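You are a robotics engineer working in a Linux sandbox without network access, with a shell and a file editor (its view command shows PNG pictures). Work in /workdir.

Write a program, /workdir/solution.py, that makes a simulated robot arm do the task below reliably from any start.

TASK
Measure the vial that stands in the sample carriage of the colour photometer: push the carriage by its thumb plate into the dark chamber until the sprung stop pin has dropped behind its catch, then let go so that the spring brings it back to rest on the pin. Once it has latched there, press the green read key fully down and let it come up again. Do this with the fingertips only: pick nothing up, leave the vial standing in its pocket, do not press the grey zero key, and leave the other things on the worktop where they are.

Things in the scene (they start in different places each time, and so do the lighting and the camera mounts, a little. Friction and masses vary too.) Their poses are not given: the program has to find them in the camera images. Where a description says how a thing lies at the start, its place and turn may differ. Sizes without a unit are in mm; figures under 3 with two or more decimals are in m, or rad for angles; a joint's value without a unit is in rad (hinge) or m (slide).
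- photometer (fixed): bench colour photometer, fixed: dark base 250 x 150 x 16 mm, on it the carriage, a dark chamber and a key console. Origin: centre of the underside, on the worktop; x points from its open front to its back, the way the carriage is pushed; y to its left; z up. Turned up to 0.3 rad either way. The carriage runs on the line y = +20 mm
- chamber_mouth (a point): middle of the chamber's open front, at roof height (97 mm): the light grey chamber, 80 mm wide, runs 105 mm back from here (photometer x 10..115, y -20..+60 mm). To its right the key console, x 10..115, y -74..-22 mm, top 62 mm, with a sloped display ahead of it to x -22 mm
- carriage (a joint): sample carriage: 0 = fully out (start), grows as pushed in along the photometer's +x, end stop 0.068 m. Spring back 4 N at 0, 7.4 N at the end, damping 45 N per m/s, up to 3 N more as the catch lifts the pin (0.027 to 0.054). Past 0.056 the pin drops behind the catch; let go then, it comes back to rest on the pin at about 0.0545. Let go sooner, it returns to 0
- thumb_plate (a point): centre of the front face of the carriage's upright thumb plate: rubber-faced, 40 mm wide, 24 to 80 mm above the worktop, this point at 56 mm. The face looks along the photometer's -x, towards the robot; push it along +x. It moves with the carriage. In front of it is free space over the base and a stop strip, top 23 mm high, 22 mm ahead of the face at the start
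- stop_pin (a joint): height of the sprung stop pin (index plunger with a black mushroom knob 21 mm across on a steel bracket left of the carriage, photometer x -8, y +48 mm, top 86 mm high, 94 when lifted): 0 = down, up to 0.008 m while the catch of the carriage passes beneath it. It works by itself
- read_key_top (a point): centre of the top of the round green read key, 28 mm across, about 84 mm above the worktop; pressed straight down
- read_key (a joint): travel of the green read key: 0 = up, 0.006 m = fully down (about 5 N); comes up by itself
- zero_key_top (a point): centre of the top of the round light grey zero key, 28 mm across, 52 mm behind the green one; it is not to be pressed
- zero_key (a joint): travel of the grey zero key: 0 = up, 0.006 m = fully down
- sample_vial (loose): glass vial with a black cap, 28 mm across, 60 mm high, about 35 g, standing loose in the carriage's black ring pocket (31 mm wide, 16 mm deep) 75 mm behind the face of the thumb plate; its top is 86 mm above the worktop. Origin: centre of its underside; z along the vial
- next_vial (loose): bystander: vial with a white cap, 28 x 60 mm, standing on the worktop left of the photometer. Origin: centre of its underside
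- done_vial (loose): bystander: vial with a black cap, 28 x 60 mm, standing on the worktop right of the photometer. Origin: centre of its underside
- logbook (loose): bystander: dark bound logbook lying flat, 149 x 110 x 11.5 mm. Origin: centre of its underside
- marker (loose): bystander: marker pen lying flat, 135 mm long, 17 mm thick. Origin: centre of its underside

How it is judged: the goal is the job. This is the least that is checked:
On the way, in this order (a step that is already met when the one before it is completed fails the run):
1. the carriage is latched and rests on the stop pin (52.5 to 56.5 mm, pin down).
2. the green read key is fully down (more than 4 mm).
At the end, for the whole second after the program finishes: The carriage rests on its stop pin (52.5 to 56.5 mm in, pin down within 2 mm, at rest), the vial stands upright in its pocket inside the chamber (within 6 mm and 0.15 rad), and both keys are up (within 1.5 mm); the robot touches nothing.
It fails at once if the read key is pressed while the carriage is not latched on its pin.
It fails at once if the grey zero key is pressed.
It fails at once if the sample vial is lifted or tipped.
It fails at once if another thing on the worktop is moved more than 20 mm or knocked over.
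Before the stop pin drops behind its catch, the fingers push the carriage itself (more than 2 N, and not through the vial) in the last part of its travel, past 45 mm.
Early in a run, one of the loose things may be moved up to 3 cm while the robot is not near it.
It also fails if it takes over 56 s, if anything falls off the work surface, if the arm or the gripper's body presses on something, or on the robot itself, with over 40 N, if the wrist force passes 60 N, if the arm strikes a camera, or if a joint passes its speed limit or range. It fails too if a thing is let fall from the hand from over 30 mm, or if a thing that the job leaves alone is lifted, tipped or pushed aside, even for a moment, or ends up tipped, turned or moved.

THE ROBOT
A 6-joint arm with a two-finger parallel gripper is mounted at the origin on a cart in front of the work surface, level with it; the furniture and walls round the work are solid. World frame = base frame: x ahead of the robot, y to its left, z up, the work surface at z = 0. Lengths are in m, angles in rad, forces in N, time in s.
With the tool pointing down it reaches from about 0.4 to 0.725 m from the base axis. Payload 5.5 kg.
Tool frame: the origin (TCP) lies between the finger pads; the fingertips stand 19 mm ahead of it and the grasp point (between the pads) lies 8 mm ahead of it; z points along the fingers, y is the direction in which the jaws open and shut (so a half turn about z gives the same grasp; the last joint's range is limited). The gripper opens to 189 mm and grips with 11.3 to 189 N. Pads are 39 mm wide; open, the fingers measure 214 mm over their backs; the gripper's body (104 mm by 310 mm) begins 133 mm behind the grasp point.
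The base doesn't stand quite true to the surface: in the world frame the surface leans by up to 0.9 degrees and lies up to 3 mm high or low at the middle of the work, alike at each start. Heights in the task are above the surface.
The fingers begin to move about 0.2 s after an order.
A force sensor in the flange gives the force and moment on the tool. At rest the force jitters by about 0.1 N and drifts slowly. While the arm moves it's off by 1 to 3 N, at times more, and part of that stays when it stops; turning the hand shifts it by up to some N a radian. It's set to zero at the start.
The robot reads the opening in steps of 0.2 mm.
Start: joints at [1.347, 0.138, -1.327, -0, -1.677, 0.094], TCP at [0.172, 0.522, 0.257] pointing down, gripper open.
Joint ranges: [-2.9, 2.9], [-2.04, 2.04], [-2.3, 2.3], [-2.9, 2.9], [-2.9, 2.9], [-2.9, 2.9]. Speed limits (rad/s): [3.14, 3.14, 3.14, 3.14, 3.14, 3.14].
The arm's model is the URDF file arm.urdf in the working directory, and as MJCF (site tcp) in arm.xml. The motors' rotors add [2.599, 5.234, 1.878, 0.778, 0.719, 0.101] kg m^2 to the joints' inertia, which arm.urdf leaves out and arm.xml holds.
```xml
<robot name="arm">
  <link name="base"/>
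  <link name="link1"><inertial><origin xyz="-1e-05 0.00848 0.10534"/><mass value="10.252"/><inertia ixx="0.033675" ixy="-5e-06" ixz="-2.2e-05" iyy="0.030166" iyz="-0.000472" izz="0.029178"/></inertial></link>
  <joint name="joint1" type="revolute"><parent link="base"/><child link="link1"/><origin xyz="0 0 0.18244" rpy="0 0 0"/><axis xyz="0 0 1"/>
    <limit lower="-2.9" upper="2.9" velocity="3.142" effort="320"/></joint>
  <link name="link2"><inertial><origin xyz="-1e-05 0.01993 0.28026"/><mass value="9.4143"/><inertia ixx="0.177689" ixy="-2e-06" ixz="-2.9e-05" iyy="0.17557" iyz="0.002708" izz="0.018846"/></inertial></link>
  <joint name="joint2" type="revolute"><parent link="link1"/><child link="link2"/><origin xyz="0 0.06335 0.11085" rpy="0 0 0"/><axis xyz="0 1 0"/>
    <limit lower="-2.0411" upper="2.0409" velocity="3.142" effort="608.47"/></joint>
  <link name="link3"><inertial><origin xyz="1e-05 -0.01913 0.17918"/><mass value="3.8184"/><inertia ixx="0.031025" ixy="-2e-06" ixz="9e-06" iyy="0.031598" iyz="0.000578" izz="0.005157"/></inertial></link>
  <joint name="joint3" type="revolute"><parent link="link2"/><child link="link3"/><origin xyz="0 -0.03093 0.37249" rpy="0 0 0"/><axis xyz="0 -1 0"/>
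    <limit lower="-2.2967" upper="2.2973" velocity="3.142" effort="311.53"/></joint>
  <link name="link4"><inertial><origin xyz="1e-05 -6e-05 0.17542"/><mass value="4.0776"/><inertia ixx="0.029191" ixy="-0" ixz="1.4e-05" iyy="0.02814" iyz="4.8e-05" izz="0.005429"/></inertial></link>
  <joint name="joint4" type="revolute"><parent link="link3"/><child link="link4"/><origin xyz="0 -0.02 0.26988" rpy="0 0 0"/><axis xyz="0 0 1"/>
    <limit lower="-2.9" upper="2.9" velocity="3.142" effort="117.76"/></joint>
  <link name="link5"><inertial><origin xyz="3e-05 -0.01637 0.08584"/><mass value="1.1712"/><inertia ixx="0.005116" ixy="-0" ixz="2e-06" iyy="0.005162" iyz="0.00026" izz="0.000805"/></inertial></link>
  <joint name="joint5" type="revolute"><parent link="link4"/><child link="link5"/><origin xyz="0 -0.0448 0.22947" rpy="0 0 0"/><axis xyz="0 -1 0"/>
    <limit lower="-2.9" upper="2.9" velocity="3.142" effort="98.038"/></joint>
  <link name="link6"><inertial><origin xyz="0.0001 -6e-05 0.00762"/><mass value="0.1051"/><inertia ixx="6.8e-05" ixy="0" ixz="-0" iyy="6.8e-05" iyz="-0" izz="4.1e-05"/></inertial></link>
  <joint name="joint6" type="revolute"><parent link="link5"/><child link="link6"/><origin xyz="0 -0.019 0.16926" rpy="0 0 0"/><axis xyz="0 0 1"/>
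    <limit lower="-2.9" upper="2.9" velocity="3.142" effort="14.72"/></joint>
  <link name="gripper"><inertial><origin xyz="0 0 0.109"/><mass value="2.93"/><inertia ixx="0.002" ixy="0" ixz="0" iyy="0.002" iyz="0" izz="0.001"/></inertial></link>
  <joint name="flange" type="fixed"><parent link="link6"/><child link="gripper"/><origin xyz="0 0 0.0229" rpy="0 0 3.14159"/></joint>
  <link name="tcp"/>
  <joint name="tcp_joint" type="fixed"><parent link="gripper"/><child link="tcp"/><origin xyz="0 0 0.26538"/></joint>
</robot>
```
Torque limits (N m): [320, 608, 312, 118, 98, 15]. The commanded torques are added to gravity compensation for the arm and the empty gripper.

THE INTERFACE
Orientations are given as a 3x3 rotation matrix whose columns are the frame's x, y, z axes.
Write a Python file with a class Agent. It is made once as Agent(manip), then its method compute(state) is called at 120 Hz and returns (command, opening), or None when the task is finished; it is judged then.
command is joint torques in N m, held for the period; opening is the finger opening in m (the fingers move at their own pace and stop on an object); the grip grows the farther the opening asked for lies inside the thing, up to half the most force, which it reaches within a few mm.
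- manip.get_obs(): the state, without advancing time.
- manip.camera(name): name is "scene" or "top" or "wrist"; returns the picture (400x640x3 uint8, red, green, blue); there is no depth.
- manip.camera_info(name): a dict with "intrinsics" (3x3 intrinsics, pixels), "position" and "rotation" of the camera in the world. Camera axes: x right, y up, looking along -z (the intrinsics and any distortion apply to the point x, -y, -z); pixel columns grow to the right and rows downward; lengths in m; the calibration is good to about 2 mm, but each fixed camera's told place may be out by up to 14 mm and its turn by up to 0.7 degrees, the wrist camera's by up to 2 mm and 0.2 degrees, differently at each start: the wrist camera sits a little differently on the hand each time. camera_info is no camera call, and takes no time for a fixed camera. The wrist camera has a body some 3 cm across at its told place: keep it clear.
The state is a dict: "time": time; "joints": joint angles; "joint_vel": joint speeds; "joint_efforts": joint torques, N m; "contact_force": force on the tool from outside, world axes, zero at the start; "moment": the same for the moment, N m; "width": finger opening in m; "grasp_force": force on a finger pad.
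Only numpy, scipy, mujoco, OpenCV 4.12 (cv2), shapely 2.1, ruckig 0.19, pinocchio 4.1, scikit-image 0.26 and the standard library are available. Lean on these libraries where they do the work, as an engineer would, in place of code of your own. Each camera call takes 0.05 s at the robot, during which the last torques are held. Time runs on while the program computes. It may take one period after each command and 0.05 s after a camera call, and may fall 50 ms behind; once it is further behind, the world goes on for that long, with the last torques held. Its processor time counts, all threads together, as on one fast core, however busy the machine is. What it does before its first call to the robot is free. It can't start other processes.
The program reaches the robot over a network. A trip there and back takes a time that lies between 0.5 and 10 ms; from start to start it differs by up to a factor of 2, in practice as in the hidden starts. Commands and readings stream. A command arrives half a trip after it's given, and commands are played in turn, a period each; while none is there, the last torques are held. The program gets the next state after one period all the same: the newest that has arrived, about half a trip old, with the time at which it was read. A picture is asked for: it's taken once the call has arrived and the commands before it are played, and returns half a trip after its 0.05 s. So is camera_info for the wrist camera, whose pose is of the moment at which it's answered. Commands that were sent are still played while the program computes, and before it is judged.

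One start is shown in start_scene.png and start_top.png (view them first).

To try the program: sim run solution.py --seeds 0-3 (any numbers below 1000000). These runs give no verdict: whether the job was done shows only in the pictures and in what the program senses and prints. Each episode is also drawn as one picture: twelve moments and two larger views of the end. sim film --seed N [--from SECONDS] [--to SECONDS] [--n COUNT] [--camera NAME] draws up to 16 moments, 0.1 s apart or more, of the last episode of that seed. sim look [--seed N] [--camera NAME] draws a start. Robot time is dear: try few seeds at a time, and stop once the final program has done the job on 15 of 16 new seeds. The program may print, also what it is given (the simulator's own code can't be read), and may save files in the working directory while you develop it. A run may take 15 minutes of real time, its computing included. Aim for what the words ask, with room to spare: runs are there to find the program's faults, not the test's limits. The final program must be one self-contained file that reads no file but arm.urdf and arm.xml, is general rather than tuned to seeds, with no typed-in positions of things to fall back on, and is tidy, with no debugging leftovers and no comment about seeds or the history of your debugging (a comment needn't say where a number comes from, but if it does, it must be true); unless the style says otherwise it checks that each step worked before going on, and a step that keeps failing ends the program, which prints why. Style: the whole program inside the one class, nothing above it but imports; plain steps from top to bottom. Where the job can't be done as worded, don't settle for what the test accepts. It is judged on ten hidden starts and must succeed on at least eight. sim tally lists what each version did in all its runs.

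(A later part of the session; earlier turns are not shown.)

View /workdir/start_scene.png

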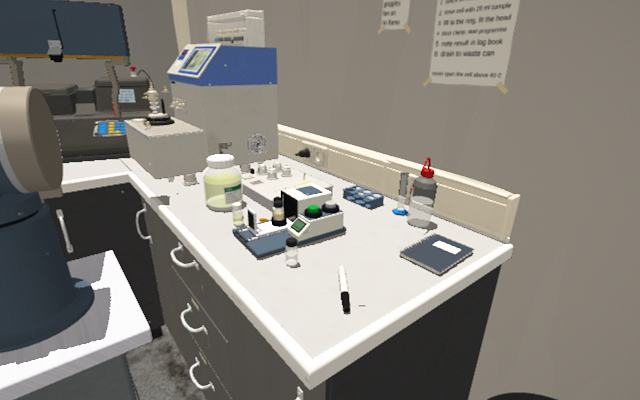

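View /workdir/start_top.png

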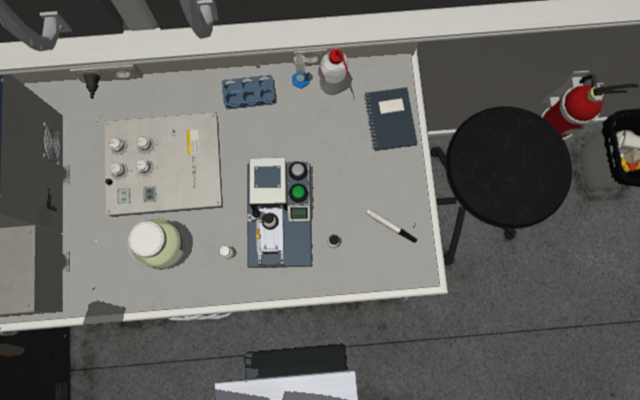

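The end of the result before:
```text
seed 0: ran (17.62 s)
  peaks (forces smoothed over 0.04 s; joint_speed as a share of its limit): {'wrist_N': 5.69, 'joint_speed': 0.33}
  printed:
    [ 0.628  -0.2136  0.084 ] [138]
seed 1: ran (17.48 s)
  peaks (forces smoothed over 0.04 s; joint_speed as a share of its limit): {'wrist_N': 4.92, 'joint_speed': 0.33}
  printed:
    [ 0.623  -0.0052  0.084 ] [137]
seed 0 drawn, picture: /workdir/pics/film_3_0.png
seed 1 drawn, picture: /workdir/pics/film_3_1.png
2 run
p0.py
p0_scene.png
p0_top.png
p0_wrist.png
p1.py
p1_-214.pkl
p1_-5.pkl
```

```bash
cd /workdir; cat > dev/v1.py <<'E'
import pickle,numpy as np,cv2
import matplotlib
E
python -c "import matplotlib" ; python - <<'E'
import pickle,numpy as np,cv2
np.set_printoptions(precision=4,suppress=True,linewidth=150)
rows=[]
P=[pickle.load(open(f'dev/p1_{k}.pkl','rb')) for k in (-214,-5)]
W=[[p[1][...,::-1] for p in a[0] if p[0]=='wrist'] for a in P]
cv2.imwrite('m.png',np.vstack([np.hstack(r) for r in zip(*W)]))
S=[cv2.resize(p[1][:300,120:440,::-1],None,fx=2,fy=2,interpolation=cv2.INTER_CUBIC) for p in P[0][0] if p[0]=='scene']
cv2.imwrite('m2.png',np.vstack([np.hstack(S[:2]),np.hstack(S[2:])]))
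L=P[0][1]
for r in L[::25]: print(round(r[0],2),(r[25:28]-r[22:25])*1000,r[19:22],(r[7:13]-r[1:7])*1000)
E
```

View /workdir/m.png

View /workdir/m2.png

```text
0.0 [0. 0. 0.] [0. 0. 0.] [0. 0. 0. 0. 0. 0.]
0.21 [-0.0001  0.0022  0.003 ] [-0.0198  0.0096  0.2782] [ 0.0027 -0.0026  0.0029 -0.002   0.0015  0.0036]
0.48 [ 0.0009 -0.      0.001 ] [ 0.0613 -0.3208 -0.0978] [-0.0001 -0.0025 -0.001  -0.0019  0.0011  0.003 ]
0.75 [ 0.0007 -0.0007  0.0006] [0.1776 0.0064 0.4669] [ 0.0003 -0.0022 -0.0014 -0.0021 -0.0002  0.0017]
0.96 [-0.6589  1.4378  0.0032] [-0.0084  0.377  -0.084 ] [ 1.7577  3.1846  3.5163  0.0044 -0.3179 -0.8453]
1.17 [-0.8649  3.5786  3.0247] [-0.8064  2.5554 -0.5714] [  3.2247   6.3174  12.8466   0.0312  -4.1654 -10.7402]
1.38 [-1.1963 -0.8253  1.3896] [ 0.1861  2.7367 -1.7612] [ 1.7321  2.3426  5.1068  0.0478 -7.1109 -4.8557]
1.58 [-0.5488  0.1348  0.0622] [2.3662 0.8843 0.55  ] [ 1.1568  0.064   0.1931  0.0837 -0.5382 -0.1468]
1.79 [ 1.7548  3.4846 -0.5611] [ 2.4656  0.2338 -0.9297] [ 0.8701 -0.8476 -1.8463  0.1376  9.9201 16.7182]
2.0 [ 0.6818  1.331  -0.4702] [ 4.2379 -1.826  -0.0212] [ 0.7846 -0.8877 -1.6185  0.1937  4.3803 13.4871]
2.21 [-0.0613  0.3423 -0.3477] [ 2.5732 -2.5246  0.0961] [ 0.5412 -0.8227 -1.2904  0.2399  1.3091  4.1666]
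2.42 [-2.2549 -1.0186 -0.3454] [ 6.7116 -3.2355  2.1982] [-0.1092 -7.0673 -5.9722  0.2536 -0.897   1.0586]
2.62 [-9.882  -2.6849 -6.9399] [ 6.1089 -5.2506 -1.508 ] [ -0.3979  -9.4239 -21.4482   0.2711  -4.6032  -0.0856]
2.83 [-3.7555 -0.4945 -2.7566] [ 8.0911 -4.3194 -0.132 ] [-0.6717 -3.4749 -8.4469  0.2378 -1.0799 -0.7575]
3.04 [-1.0917 -0.2709 -0.9094] [ 7.9073 -6.8992  1.5891] [-0.9464 -1.2857 -2.9794  0.1844  0.3075 -1.1008]
3.25 [-0.2729 -0.6087 -0.3123] [  9.3204 -10.5877   0.6354] [-1.4204 -0.0955 -0.7088  0.1092  0.4352 -0.7949]
3.46 [ 0.5502 -0.7004  0.1387] [ 8.8095 -9.9772  0.6604] [-1.1633  0.5836  0.8895  0.0818  0.8991 -1.9809]
3.67 [ 0.7756 -0.4495  0.2632] [ 8.0219 -8.0935 -0.4498] [-0.5945  0.4446  1.0015  0.1045  1.083  -2.3645]
3.88 [ 0.7739 -0.4498  0.2629] [ 7.8765 -8.2949 -0.4015] [-0.5962  0.4456  1.0019  0.1049  1.0796 -2.3684]
4.15 [ 0.7749 -0.4499  0.2639] [ 7.4958 -7.8301 -0.1379] [-0.597   0.4444  1.0028  0.1061  1.0808 -2.364 ]
4.36 [ 0.7733 -0.4498  0.9296] [ 7.8958 -7.9802 -0.3287] [-0.5963  0.621   2.5248  0.1048 -0.2681 -2.3636]
4.57 [ 3.692  -1.147   7.4569] [ 9.5099 -8.7259  2.3414] [-0.5952  5.3704 20.5153  0.0971 -9.8741 -2.364 ]
4.78 [ 1.667  -0.6584  1.3472] [  7.7383 -10.0775  -0.5938] [-0.5943  7.8818 10.8417  0.1105 -5.4565 -2.3642]
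4.98 [ 0.33   -0.3409 -0.8456] [ 8.6355 -9.0881 -1.178 ] [-0.5961  4.5608  3.0216  0.1116 -1.1381 -2.3651]
5.19 [-0.0573 -0.2507 -0.4447] [ 8.0466 -9.3819  0.4649] [-0.5936  0.906   0.0552  0.1046  0.2385 -2.3646]
5.4 [-0.0587 -0.2524 -0.1636] [ 7.9555 -8.8129  0.139 ] [-0.5961  0.1396 -0.1711  0.1032  0.2866 -2.3645]
5.68 [-0.0449 -0.2564 -0.1014] [ 8.4702 -9.1434  0.3699] [-0.5975  0.0183 -0.1714  0.1032  0.2882 -2.3642]
5.88 [-1.5959  0.4708 -0.104 ] [ 7.7442 -9.3996  1.2471] [ 0.079  -6.0194 -6.4121  0.1048  1.673  -1.6877]
6.09 [-4.2832  2.9565 -5.5568] [ 7.2006 -6.9861 -1.1745] [  3.3517 -11.3817 -23.4322   0.1167  11.0214   5.4087]
6.3 [ 2.3796 -0.0947 -2.3781] [ 7.0864 -9.9731  0.5003] [ 0.7739 -4.2263 -9.7122  0.1034 14.0865 14.8807]
6.51 [ 0.9409 -0.3179 -0.7214] [  8.0542 -10.1016  -0.3637] [-0.1805 -0.5689 -2.1416  0.1011  4.2264  5.7885]
6.72 [ 0.4067 -0.1886  0.2568] [ 8.6365 -8.7832 -0.1306] [-0.1957  0.646   1.3461  0.1029 -0.2088  1.0548]
6.92 [ 0.2568 -0.1349  0.3261] [ 7.7828 -7.8962 -0.4723] [-0.1751  0.6006  1.4276  0.103  -0.6509  0.095 ]
7.13 [ 0.2575 -0.1337  0.326 ] [ 7.6298 -8.1594 -0.5143] [-0.1743  0.6014  1.4286  0.1047 -0.6512 -0.0141]
7.4 [ 0.2581 -0.1337  0.3262] [ 7.8462 -8.205  -0.2792] [-0.1732  0.6019  1.4295  0.1036 -0.6508 -0.0207]
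7.61 [ 5.85   -1.0378  2.8713] [15.1603 -9.2516  1.2635] [ 0.7789 13.3835 22.6318  0.1041 -6.6968  0.6264]
7.82 [-0.5178  0.5884  3.8772] [ 9.1855 -8.0583 -0.4078] [  0.6128   8.5555  18.0426   0.1066 -18.0652   0.5276]
8.02 [-0.7038  0.6007  0.9665] [ 8.6502 -8.2167 -1.0974] [ 0.5283  2.1214  4.3494  0.104  -6.0171  0.4076]
8.23 [-0.379   0.4687 -0.0876] [ 8.4413 -8.9607  1.0027] [ 0.4855  0.1264 -0.0291  0.1021 -1.1237  0.2887]
8.44 [-0.5732  0.3341 -0.4269] [ 5.5849 -9.7203 -0.2827] [ 0.0925 -1.0555 -1.9174  0.0875  0.3637 -0.462 ]
8.65 [-0.3695  0.2162 -0.5282] [ 9.0715 -9.3841 -0.2343] [ 0.0136 -0.7823 -1.8343  0.1019  0.8718 -0.9474]
8.86 [-0.3694  0.2189 -0.5283] [ 8.856  -8.8542 -0.2614] [ 0.0156 -0.7798 -1.8315  0.1054  0.867  -0.9482]
9.07 [-0.3693  0.2199 -0.5291] [ 8.7564 -8.894  -0.3031] [ 0.0174 -0.7781 -1.8313  0.1055  0.8666 -0.9469]
9.4 [-0.3694  0.2199 -0.5283] [ 8.9692 -8.9112 -0.1555] [ 0.017  -0.7807 -1.8324  0.1057  0.867  -0.9493]
9.61 [-0.3694 -0.8378 -0.5004] [ 9.3552 -9.1324 -1.8341] [-1.9405  0.5225 -0.4689  0.1118  0.8677 -2.9011]
9.82 [ 0.497  -3.8556  1.1808] [  8.6645 -10.3401  -0.563 ] [ -7.0618   1.4477   3.8047   0.0865   1.0615 -19.5564]
10.02 [ 1.1752 -1.4404  0.3541] [ 7.7638 -7.1165 -2.1351] [-2.3239  0.2519  0.9595  0.1048  2.6301 -8.3898]
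10.23 [ 1.9914 -0.6124 -0.1611] [ 7.155  -7.2254  0.2605] [-0.5688 -0.3441 -0.6361  0.1201  5.1966 -1.8883]
10.44 [ 2.1546 -0.0952 -0.3451] [ 8.2342 -6.436  -0.1454] [ 0.35   -0.5521 -1.1894  0.1288  5.7986  1.5339]
10.65 [ 0.4976  0.0847 -0.2726] [ 8.8053 -9.1664  0.3401] [ 0.2328 -0.3316 -0.8351  0.1065  1.8474  1.9294]
10.86 [-0.0549  0.1622 -0.2738] [ 8.5669 -9.0883  0.4126] [ 0.2353 -0.33   -0.8356  0.1036  0.6289  1.9286]
11.13 [-0.1913  0.1809 -0.274 ] [ 8.7342 -9.3488  0.0014] [ 0.2336 -0.331  -0.837   0.1042  0.3293  1.9279]
11.34 [-0.0807  1.027  -0.6474] [ 8.5898 -8.814  -0.0081] [ 2.1296 -0.5274 -1.7651  0.1059  1.0582  9.092 ]
11.55 [-4.1093  3.8694 -5.9398] [ 7.4369 -7.0196 -2.8248] [  6.8683  -3.8939 -15.4688   0.1249   4.7743  18.3517]
11.76 [-2.7544  1.4694 -2.0706] [ 7.5935 -7.4995  1.4   ] [  1.7569  -9.8898 -13.1388   0.1013   4.6973   6.9952]
11.97 [-0.8378  0.4077 -0.3568] [ 7.5051 -5.3717 -1.0067] [ 0.2723 -3.8106 -4.2119  0.1046  1.4738  1.5908]
12.18 [-0.2752  0.125  -0.1012] [ 6.5982 -3.7906 -1.4437] [-0.0294 -1.0132 -1.1354  0.1039  0.2942  0.2044]
12.38 [-0.1475  0.0498 -0.0838] [ 4.6691 -2.2008 -0.8123] [-0.111  -0.3021 -0.441   0.1028  0.0574 -0.0372]
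12.59 [-0.1345 -0.0407 -0.0465] [ 3.948  -1.2871  0.0013] [-0.2773 -0.0809 -0.1591  0.0937 -0.061  -0.8459]
12.8 [-0.064  -0.1315  0.131 ] [ 3.9925 -1.1641  0.1377] [-0.3894  0.1879  0.4573  0.0938 -0.3793 -4.2852]
13.01 [-0.0292 -0.0617  0.1335] [ 4.2525 -1.2723 -0.0361] [-0.2362  0.1706  0.4465  0.1018 -0.3827 -4.2405]
13.22 [-0.0272 -0.061   0.1347] [ 4.0106 -1.1638 -0.044 ] [-0.2381  0.1687  0.4477  0.107  -0.3808 -4.2393]
13.49 [-0.0269 -0.061   0.1349] [ 3.8545 -1.0846 -0.1001] [-0.2357  0.1694  0.4486  0.1047 -0.3812 -4.2416]
13.7 [-0.0273 -0.0618  0.1347] [ 4.1351 -1.1532 -0.1748] [ -0.2389   0.1708   0.4496   0.106   -0.3816 -11.6656]
13.91 [-0.0267 -0.0612  0.1357] [ 3.8416 -1.7933  0.1606] [ -0.2385   0.1675   0.4486   0.1075  -0.3806 -13.6879]
14.12 [-0.0282 -0.0617  0.1347] [ 6.1498 -3.0842  0.2155] [-0.2388  0.1671  0.4459  0.1054 -0.3806 -6.3891]
14.32 [-0.0275 -0.0608  0.136 ] [ 7.3195 -4.5869 -0.6017] [-0.2368  0.1671  0.4488  0.1057 -0.3829 -1.8643]
14.53 [-0.0273 -0.0619  0.1349] [ 8.3224 -6.599   0.3248] [-0.2382  0.169   0.4481  0.1051 -0.3805 -0.3634]
14.74 [-0.0282 -0.0615  0.1339] [ 8.3103 -9.5674 -0.5326] [-0.2374  0.1697  0.4468  0.1044 -0.3814 -0.0433]
14.95 [-0.0277 -0.0606  0.1347] [  7.885  -11.3819  -0.494 ] [-0.2378  0.1687  0.4478  0.107  -0.3822  0.0117]
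15.16 [-0.0282 -0.0622  0.1356] [  6.9114 -13.3019  -0.6532] [-0.2391  0.1665  0.4471  0.1048 -0.3813  0.0798]
15.37 [-0.0278 -0.0611  0.1347] [  7.1674 -15.5903  -0.8039] [-0.2382  0.1687  0.4476  0.1062 -0.3818  2.5458]
15.58 [-0.0288 -0.0605  0.134 ] [  6.6282 -16.575   -0.0454] [-0.2378  0.1694  0.4469  0.1061 -0.3836  4.5156]
15.78 [-0.0271 -0.0612  0.1336] [  7.3126 -16.0572  -0.4419] [-0.2367  0.1689  0.4455  0.1052 -0.3782  3.952 ]
15.99 [-0.0278 -0.0598  0.1344] [  6.9673 -16.1144  -0.3882] [-0.235   0.1672  0.4456  0.1054 -0.3816  3.953 ]
16.26 [-0.0276 -0.0611  0.1352] [  7.208  -15.8862  -0.4864] [-0.2368  0.1659  0.4458  0.1052 -0.3802  3.9514]
Traceback (most recent call last):
  File "<string>", line 1, in <module>
    import matplotlib
ModuleNotFoundError: No module named 'matplotlib'
```

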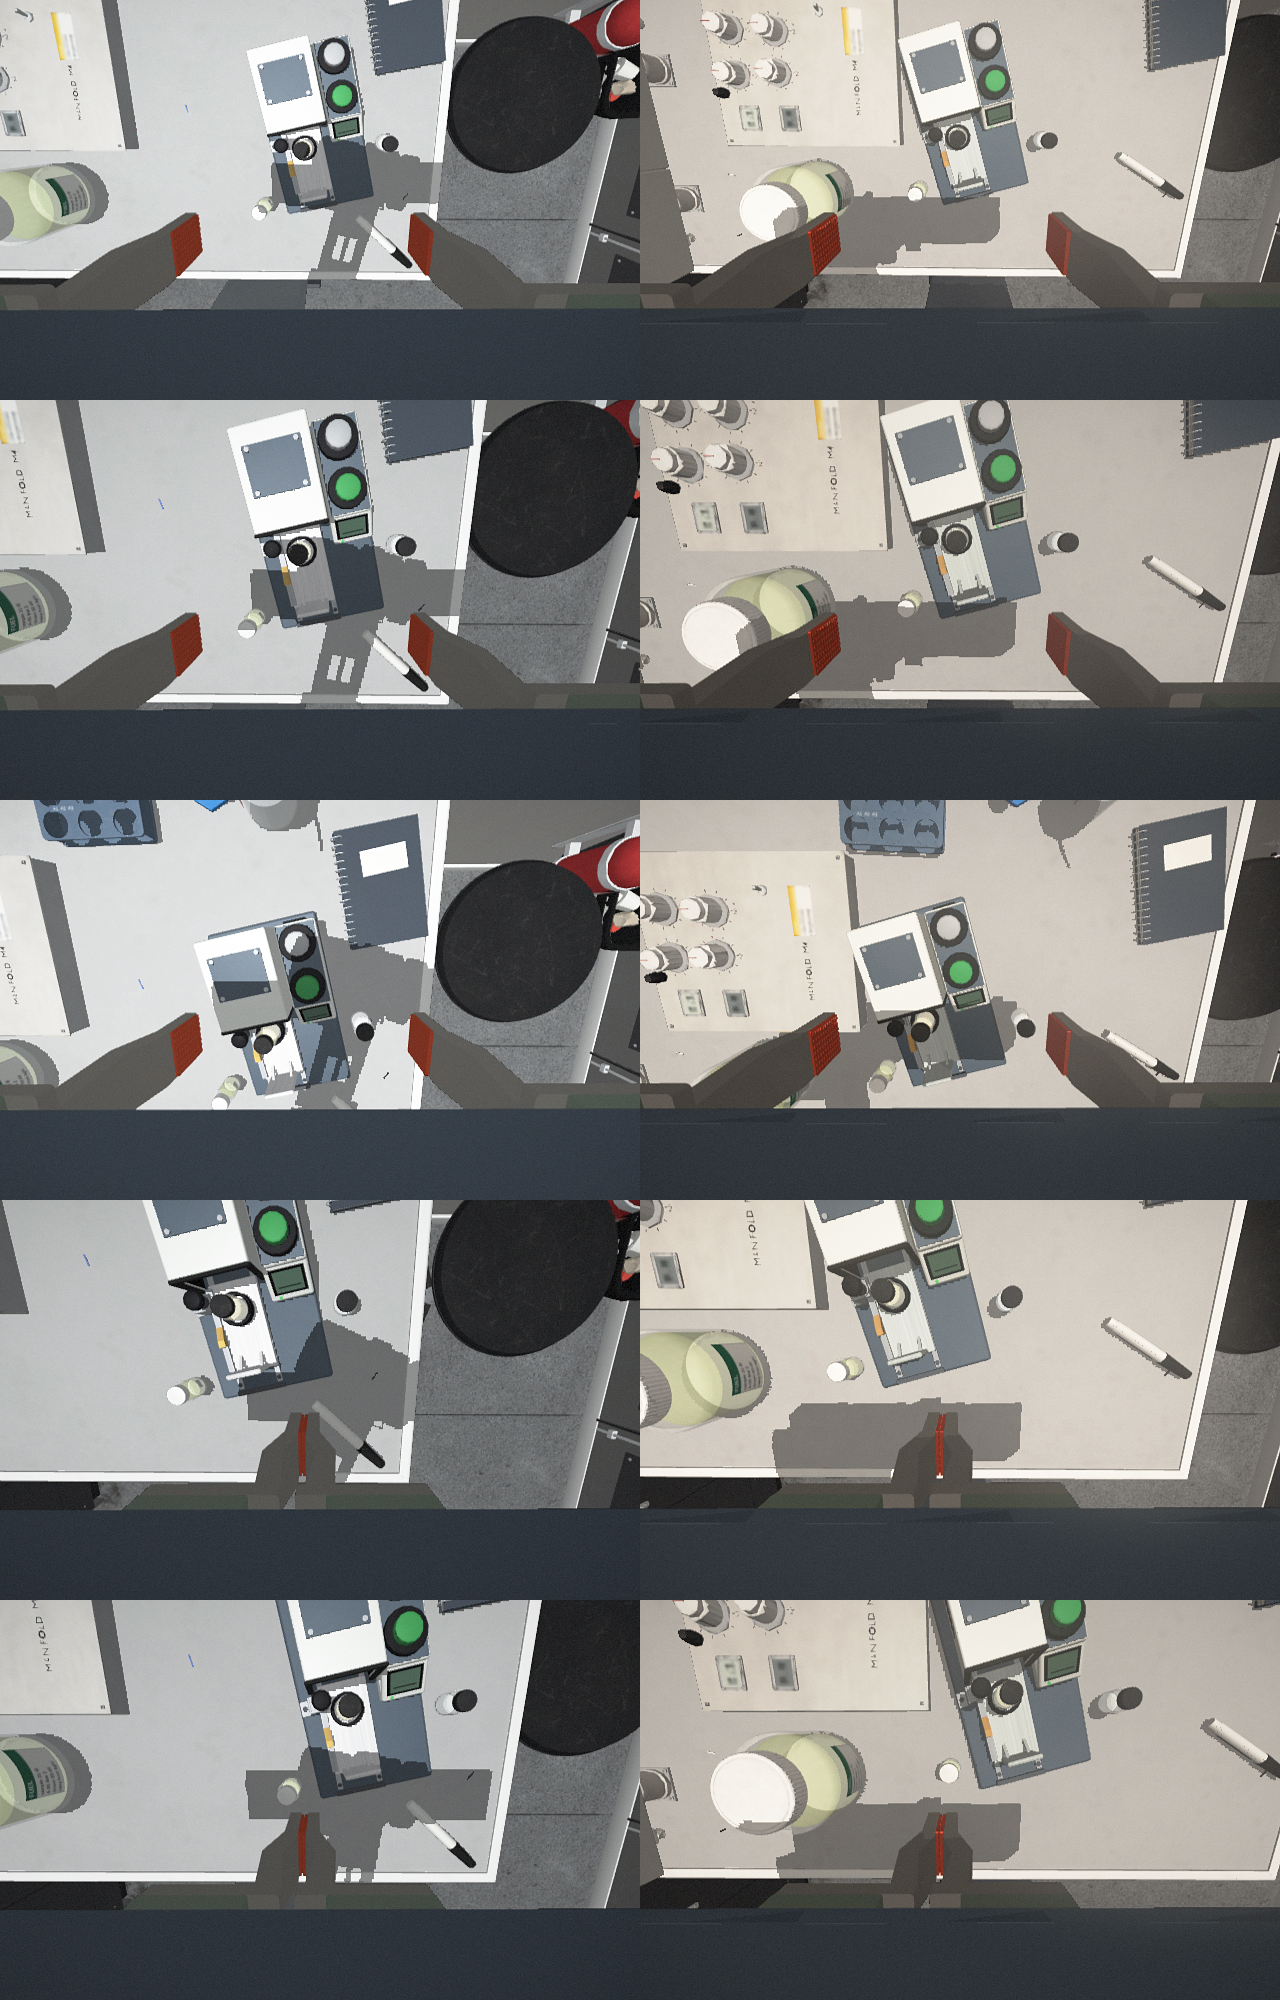

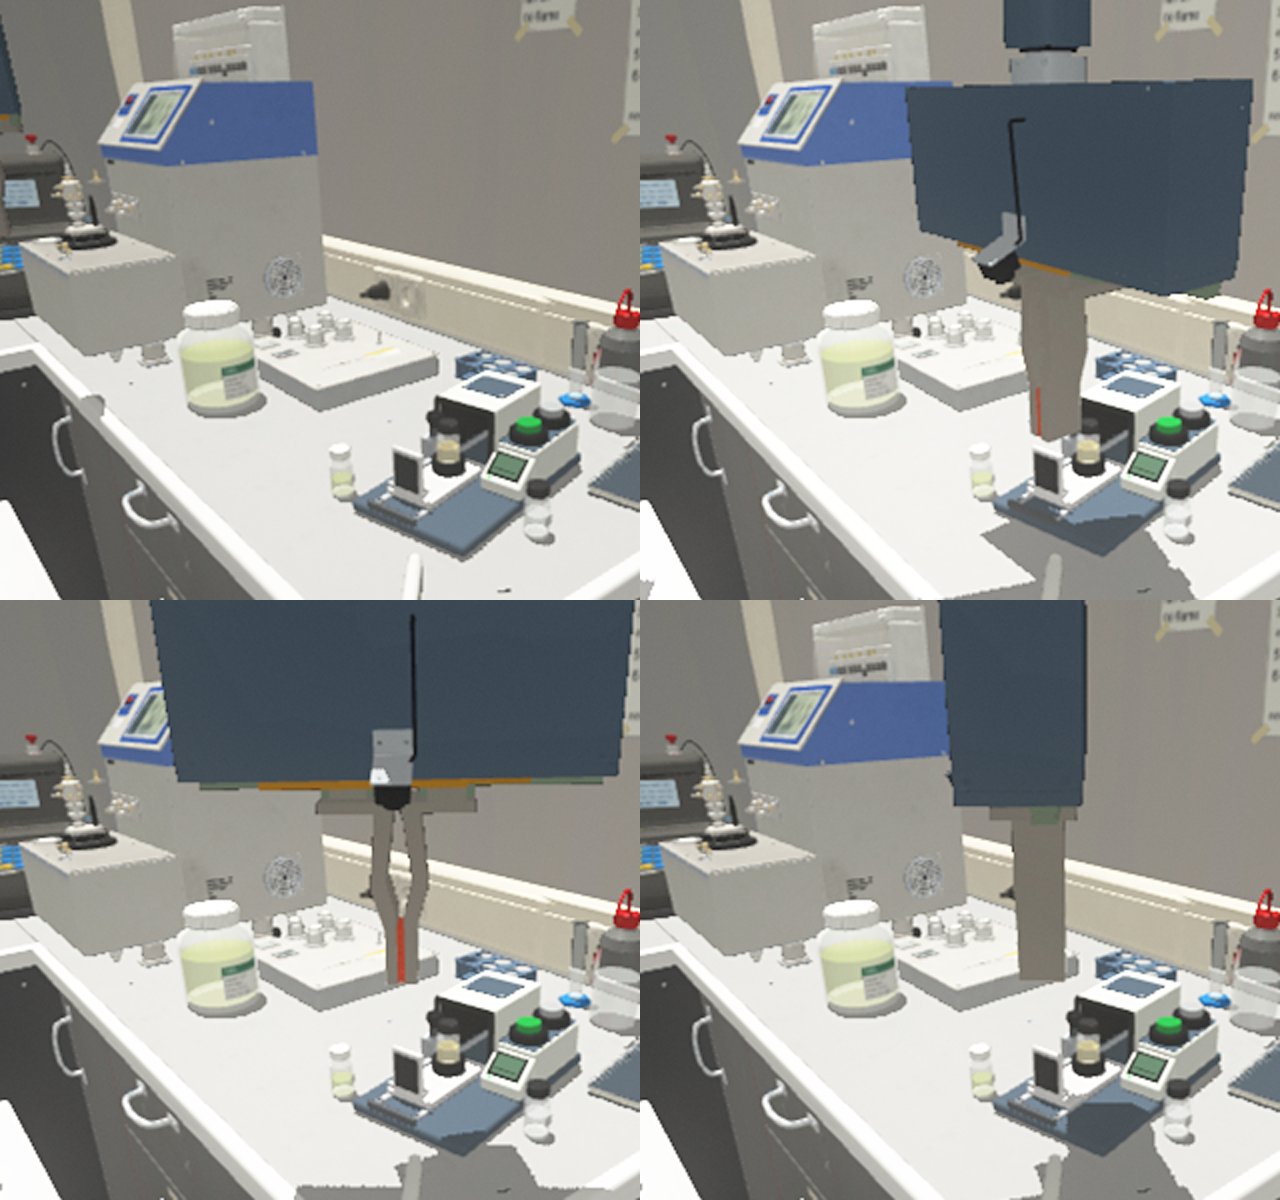

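```bash
cd /workdir; cat > dev/fr.py <<'E'
import pickle,numpy as np,cv2,mujoco
from scipy.signal import savgol_filter
np.set_printoptions(precision=3,suppress=True,linewidth=170)
mo=mujoco.MjModel.from_xml_path('arm.xml');d=mujoco.MjData(mo)
for k in (-214,-5):
    L=pickle.load(open(f'dev/p1_{k}.pkl','rb'))[1]
    q=L[:,7:13];v=L[:,13:19];a=savgol_filter(v,7,2,deriv=1,delta=1/120,axis=0);e=L[:,34:40]
    r=[];G=[]
    for i in range(len(L)):
        d.qpos[:]=q[i];d.qvel[:]=v[i];d.qacc[:]=a[i];mujoco.mj_inverse(mo,d);r.append(e[i]-d.qfrc_inverse);G.append(d.qfrc_inverse.copy())
    r=np.array(r);G=np.array(G)
    for j in range(6):
        m=abs(v[:,j])>0.01
        if m.sum()<10: continue
        A=np.c_[np.sign(v[m,j]),v[m,j],np.ones(m.sum()),np.sign(v[m,j])*abs(G[m,j])];c=np.linalg.lstsq(A,r[m,j],rcond=None)[0]
        print(k,j,c,np.std(r[m,j]-A@c), np.linalg.lstsq(A[:,:3],r[m,j],rcond=None)[0],[round(float(np.mean((r[:,j]*np.sign(v[:,j]))[(abs(v[:,j])>lo)&(abs(v[:,j])<hi)])),2) for lo,hi in((.003,.01),(.01,.03),(.03,.1),(.1,.3),(.3,1))])
    print(np.unique(np.round(np.diff(L[:,0]),4),return_counts=True))
M=np.zeros((6,6))
for j in range(6):
    d.qpos[:]=q[600];mujoco.mj_forward(mo,d);mujoco.mj_mulM(mo,d,M[j],np.eye(6)[j])
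print(M,q[600])
for i in range(505,580,2): print(L[i,0].round(3),v[i,[1,2,4]],r[i,[1,2,4]],(L[i,7:13]-L[i,1:7])[[1,2,4]]*1000,L[i,19:22])
E
python dev/fr.py
cat > dev/rect.py <<'E'
import pickle,numpy as np,cv2
def rect(im,info,c,yaw,z,res=0.0004,X=(-.14,.14),Y=(-.1,.1)):
    xs=np.arange(X[1],X[0],-res);ys=np.arange(Y[1],Y[0],-res);y,x=np.meshgrid(ys,xs)
    P=np.stack([c[0]+np.cos(yaw)*x-np.sin(yaw)*y,c[1]+np.sin(yaw)*x+np.cos(yaw)*y,z+0*x],-1)
    p=(P-info['position'])@info['rotation']*[1,-1,-1]@info['intrinsics'].T
    return cv2.remap(im,(p[...,0]/p[...,2]).astype('f4'),(p[...,1]/p[...,2]).astype('f4'),cv2.INTER_CUBIC)
if __name__=='__main__':
  rows=[]
  for k in (-214,-5):
    P=[p for p in pickle.load(open(f'dev/p1_{k}.pkl','rb'))[0] if p[0]=='wrist']
    A=0;b=0
    for n,im,info,fk in P[:3]:
        hsv=cv2.cvtColor(im,cv2.COLOR_RGB2HSV); m=cv2.inRange(hsv,(50,110,50),(75,255,255))
        _,l,stt,c=cv2.connectedComponentsWithStats(m); j=1+np.argmax(stt[1:,4])
        r=info['rotation']@(np.linalg.solve(info['intrinsics'],[*c[j],1])*[1,-1,-1]); key=info['position']+r*(0.084-info['position'][2])/r[2]
        print(key,hsv[int(c[j][1]),int(c[j][0])],stt[j],fk[1].T@(info['position']-fk[0])); r/=np.linalg.norm(r);N=np.eye(3)-np.outer(r,r);A=A+N;b=b+N@info['position']
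    key=np.linalg.solve(A,b);print('tri',key)
    yaw=0.26 if k==-214 else 0.27
    c=key[:2]-np.array([[np.cos(yaw),-np.sin(yaw)],[np.sin(yaw),np.cos(yaw)]])@[0.036,-0.048]
    rows.append(np.hstack([rect(P[i][1],P[i][2],c,yaw,z) for i,z in((1,.097),(1,.084),(3,.08),(1,.016))]))
  cv2.imwrite('m.png',np.vstack(rows)[...,::-1])
E
python dev/rect.py
```

View /workdir/m.png

```text
-214 0 [10.72   4.963  0.502  0.051] 0.7231060761788818 [10.91   4.876  0.556] [10.43, 10.55, 10.71, 11.4, 13.79]
-214 1 [20.357  8.642  0.282  0.061] 1.6179713091263084 [22.852  9.411  0.274] [22.95, 23.46, 23.57, 24.4, 27.24]
-214 2 [20.323  8.028  0.06   0.07 ] 0.8383705869201074 [23.489  7.995  0.07 ] [23.55, 23.47, 24.05, 25.01, 27.44]
-214 4 [ 3.769  1.67   0.058 -0.066] 0.0756226582251369 [3.746 1.677 0.047] [3.72, 3.78, 3.85, 4.0, 4.4]
-214 5 [ 0.66   0.386  0.002 -0.048] 0.024696775644901855 [0.654 0.389 0.001] [0.66, 0.66, 0.68, 0.72, 0.93]
(array([0.008, 0.008, 0.067, 0.067, 0.075]), array([1247,  623,    1,    3,    6]))
-5 0 [10.831  4.71   0.343  0.015] 0.8656020588246061 [10.895  4.666  0.358] [10.63, 10.69, 10.8, 11.63, 13.12]
-5 1 [20.993  9.794  0.494  0.038] 1.4853155516119791 [22.341 10.712  0.51 ] [22.8, 22.75, 23.14, 24.28, 27.06]
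-5 2 [19.474  8.092  0.098  0.089] 0.8026224918639455 [23.47   8.055  0.108] [23.58, 23.64, 24.08, 25.1, 27.34]
-5 4 [ 3.78   1.73   0.086 -0.084] 0.07245673343337801 [3.755 1.692 0.074] [3.79, 3.82, 3.82, 4.04, 4.44]
-5 5 [ 0.661  0.385  0.002 -0.057] 0.024521268221563794 [0.655 0.388 0.002] [0.65, 0.66, 0.68, 0.73, 0.97]
(array([0.008, 0.008, 0.058, 0.058, 0.067, 0.067]), array([1244,  620,    1,    2,    2,    5]))
[[ 4.614 -0.231  0.056  0.481  0.051 -0.001]
 [-0.231  9.115 -1.836  0.126  0.06  -0.   ]
 [ 0.056 -1.836  4.261 -0.136  0.313 -0.   ]
 [ 0.481  0.126 -0.136  1.084 -0.004  0.   ]
 [ 0.051  0.06   0.313 -0.004  1.004 -0.   ]
 [-0.001 -0.    -0.     0.    -0.     0.102]] [ 0.188 -0.045 -1.671  0.    -1.515  0.188]
4.375 [-0.007 -0.151  0.142] [-22.969 -25.772   4.198] [ 6.06   4.504 -1.594] [-7.769  0.263 -1.898]
4.392 [-0.014 -0.127  0.118] [-22.517 -25.47    4.156] [ 5.744  3.985 -1.331] [-8.574  0.16  -1.38 ]
4.408 [-0.018 -0.106  0.098] [-22.906 -25.16    4.094] [ 5.371  3.488 -1.08 ] [-8.702  0.291 -0.821]
4.425 [-0.02  -0.087  0.078] [-23.149 -24.743   4.098] [ 4.972  3.016 -0.843] [-8.414 -0.824 -1.036]
4.442 [-0.021 -0.071  0.062] [-22.749 -24.671   4.002] [ 4.551  2.576 -0.623] [-8.29  -0.41  -0.959]
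4.458 [-0.022 -0.056  0.046] [-22.834 -24.41    4.005] [ 4.131  2.173 -0.427] [-8.429 -0.381 -0.69 ]
4.475 [-0.022 -0.043  0.033] [-22.84  -24.272   3.905] [ 3.726  1.814 -0.252] [-8.326 -0.34  -0.508]
4.492 [-0.022 -0.032  0.022] [-22.993 -23.93    3.894] [ 3.338  1.494 -0.101] [-8.283 -0.036 -0.495]
4.508 [-0.021 -0.023  0.014] [-22.81  -23.841   3.856] [2.974 1.211 0.024] [-8.196 -0.395 -0.302]
4.525 [-0.019 -0.016  0.008] [-22.863 -23.686   3.873] [2.641 0.968 0.123] [-7.803 -0.187 -0.153]
4.542 [-0.017 -0.012  0.004] [-22.973 -23.48    3.818] [2.333 0.756 0.201] [-8.236 -0.317  0.006]
4.558 [-0.015 -0.01   0.003] [-22.55  -23.638   3.856] [2.049 0.581 0.255] [-8.143 -0.097  0.387]
4.575 [-0.014 -0.008  0.002] [-22.631 -23.427   3.809] [1.792 0.428 0.295] [-7.779 -0.189  0.354]
4.592 [-0.013 -0.006  0.002] [-22.652 -23.369   3.842] [1.564 0.307 0.323] [-8.254 -0.274  0.126]
4.608 [-0.011 -0.005  0.001] [-22.584 -23.354   3.837] [1.362 0.203 0.338] [-8.163 -0.24   0.32 ]
4.625 [-0.01  -0.006 -0.   ] [-22.517 -23.406   3.818] [1.187 0.113 0.346] [-8.002 -0.401  0.404]
4.642 [-0.008 -0.004 -0.   ] [-22.748 -23.45    3.791] [1.037 0.05  0.346] [-8.198 -0.348  0.5  ]
4.658 [-0.008 -0.003 -0.001] [-22.554 -23.388   3.807] [0.907 0.002 0.344] [-8.248 -0.435  0.162]
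4.675 [-0.006 -0.002 -0.   ] [-22.657 -23.362   3.749] [ 0.793 -0.037  0.347] [-8.318 -0.473  0.234]
4.692 [-0.005 -0.002 -0.   ] [-22.297 -23.333   3.781] [ 0.686 -0.069  0.343] [-8.402 -0.384  0.241]
4.708 [-0.006 -0.001  0.   ] [-22.666 -23.304   3.747] [ 0.596 -0.09   0.346] [-8.167 -0.57   0.157]
4.725 [-0.004  0.    -0.   ] [-22.524 -23.302   3.727] [ 0.517 -0.101  0.346] [-8.2   -0.213  0.345]
4.742 [-0.004 -0.001 -0.   ] [-22.685 -23.257   3.741] [ 0.45  -0.114  0.346] [-7.944 -0.259  0.181]
4.758 [-0.003 -0.     0.   ] [-22.607 -23.314   3.702] [ 0.388 -0.119  0.349] [-8.025 -0.238  0.295]
4.775 [-0.003  0.    -0.   ] [-22.444 -23.343   3.717] [ 0.328 -0.125  0.346] [-8.333  0.075  0.614]
4.792 [-0.003  0.    -0.   ] [-22.233 -23.194   3.705] [ 0.277 -0.126  0.346] [-8.32  -0.005  0.505]
4.808 [-0.003 -0.001 -0.   ] [-22.667 -23.368   3.721] [ 0.238 -0.125  0.346] [-8.258 -0.012  0.427]
4.825 [-0.001 -0.     0.   ] [-22.303 -23.226   3.656] [ 0.205 -0.124  0.345] [-8.148  0.163  0.346]
4.842 [-0.001 -0.     0.   ] [-22.607 -23.296   3.685] [ 0.178 -0.125  0.348] [-8.063 -0.137  0.218]
4.858 [-0.002  0.     0.   ] [-22.31  -23.294   3.68 ] [ 0.149 -0.126  0.347] [-8.214  0.058  0.473]
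4.875 [-0.001  0.    -0.   ] [-22.487 -23.161   3.65 ] [ 0.13  -0.124  0.348] [-8.087  0.064  0.583]
4.892 [-0.002 -0.    -0.   ] [-22.535 -23.236   3.641] [ 0.109 -0.126  0.347] [-8.2    0.168  0.457]
4.908 [-0.001 -0.     0.001] [-22.583 -23.085   3.667] [ 0.094 -0.124  0.347] [-8.244 -0.028  0.467]
4.925 [-0.  0. -0.] [-22.38  -23.209   3.713] [ 0.079 -0.127  0.346] [-8.392 -0.031  0.422]
4.942 [-0.001 -0.    -0.   ] [-22.394 -23.14    3.643] [ 0.064 -0.127  0.346] [-7.762  0.09   0.453]
4.958 [-0.001 -0.     0.   ] [-22.613 -23.149   3.626] [ 0.055 -0.127  0.348] [-8.453 -0.17   0.413]
5.033 [-0.  0.  0.] [-22.376 -23.223   3.615] [ 0.023 -0.125  0.346] [-8.191 -0.124  0.403]
5.05 [-0.001 -0.    -0.   ] [-22.478 -23.057   3.655] [ 0.016 -0.126  0.348] [-8.246 -0.101  0.502]
[ 0.62121996 -0.21195487  0.084     ] [ 67 128 203] [332  85  21  22 362] [ 0.09227179  0.01390368 -0.22454807]
[ 0.6212063  -0.21208323  0.084     ] [ 67 131 191] [335  73  26  28 574] [ 0.09226919  0.01390291 -0.22455142]
[ 0.62338282 -0.21316978  0.084     ] [ 68 138 107] [295 175  24  25 459] [ 0.09227114  0.01390307 -0.22454599]
tri [ 0.62198448 -0.21268159  0.07704512]
[ 0.63464236 -0.03111382  0.084     ] [ 64 111 189] [363  77   2   7   8] [ 0.09227098  0.01390126 -0.22454777]
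[ 0.63535637 -0.02091322  0.084     ] [ 65 109 173] [351  55  25  26 306] [ 0.09226836  0.01390232 -0.22456301]
[ 0.63626477 -0.02051923  0.084     ] [ 63 115 184] [310 161  22  23 389] [ 0.09227128  0.0139004  -0.22454597]
tri [ 0.63521274 -0.02386435  0.08714597]
```

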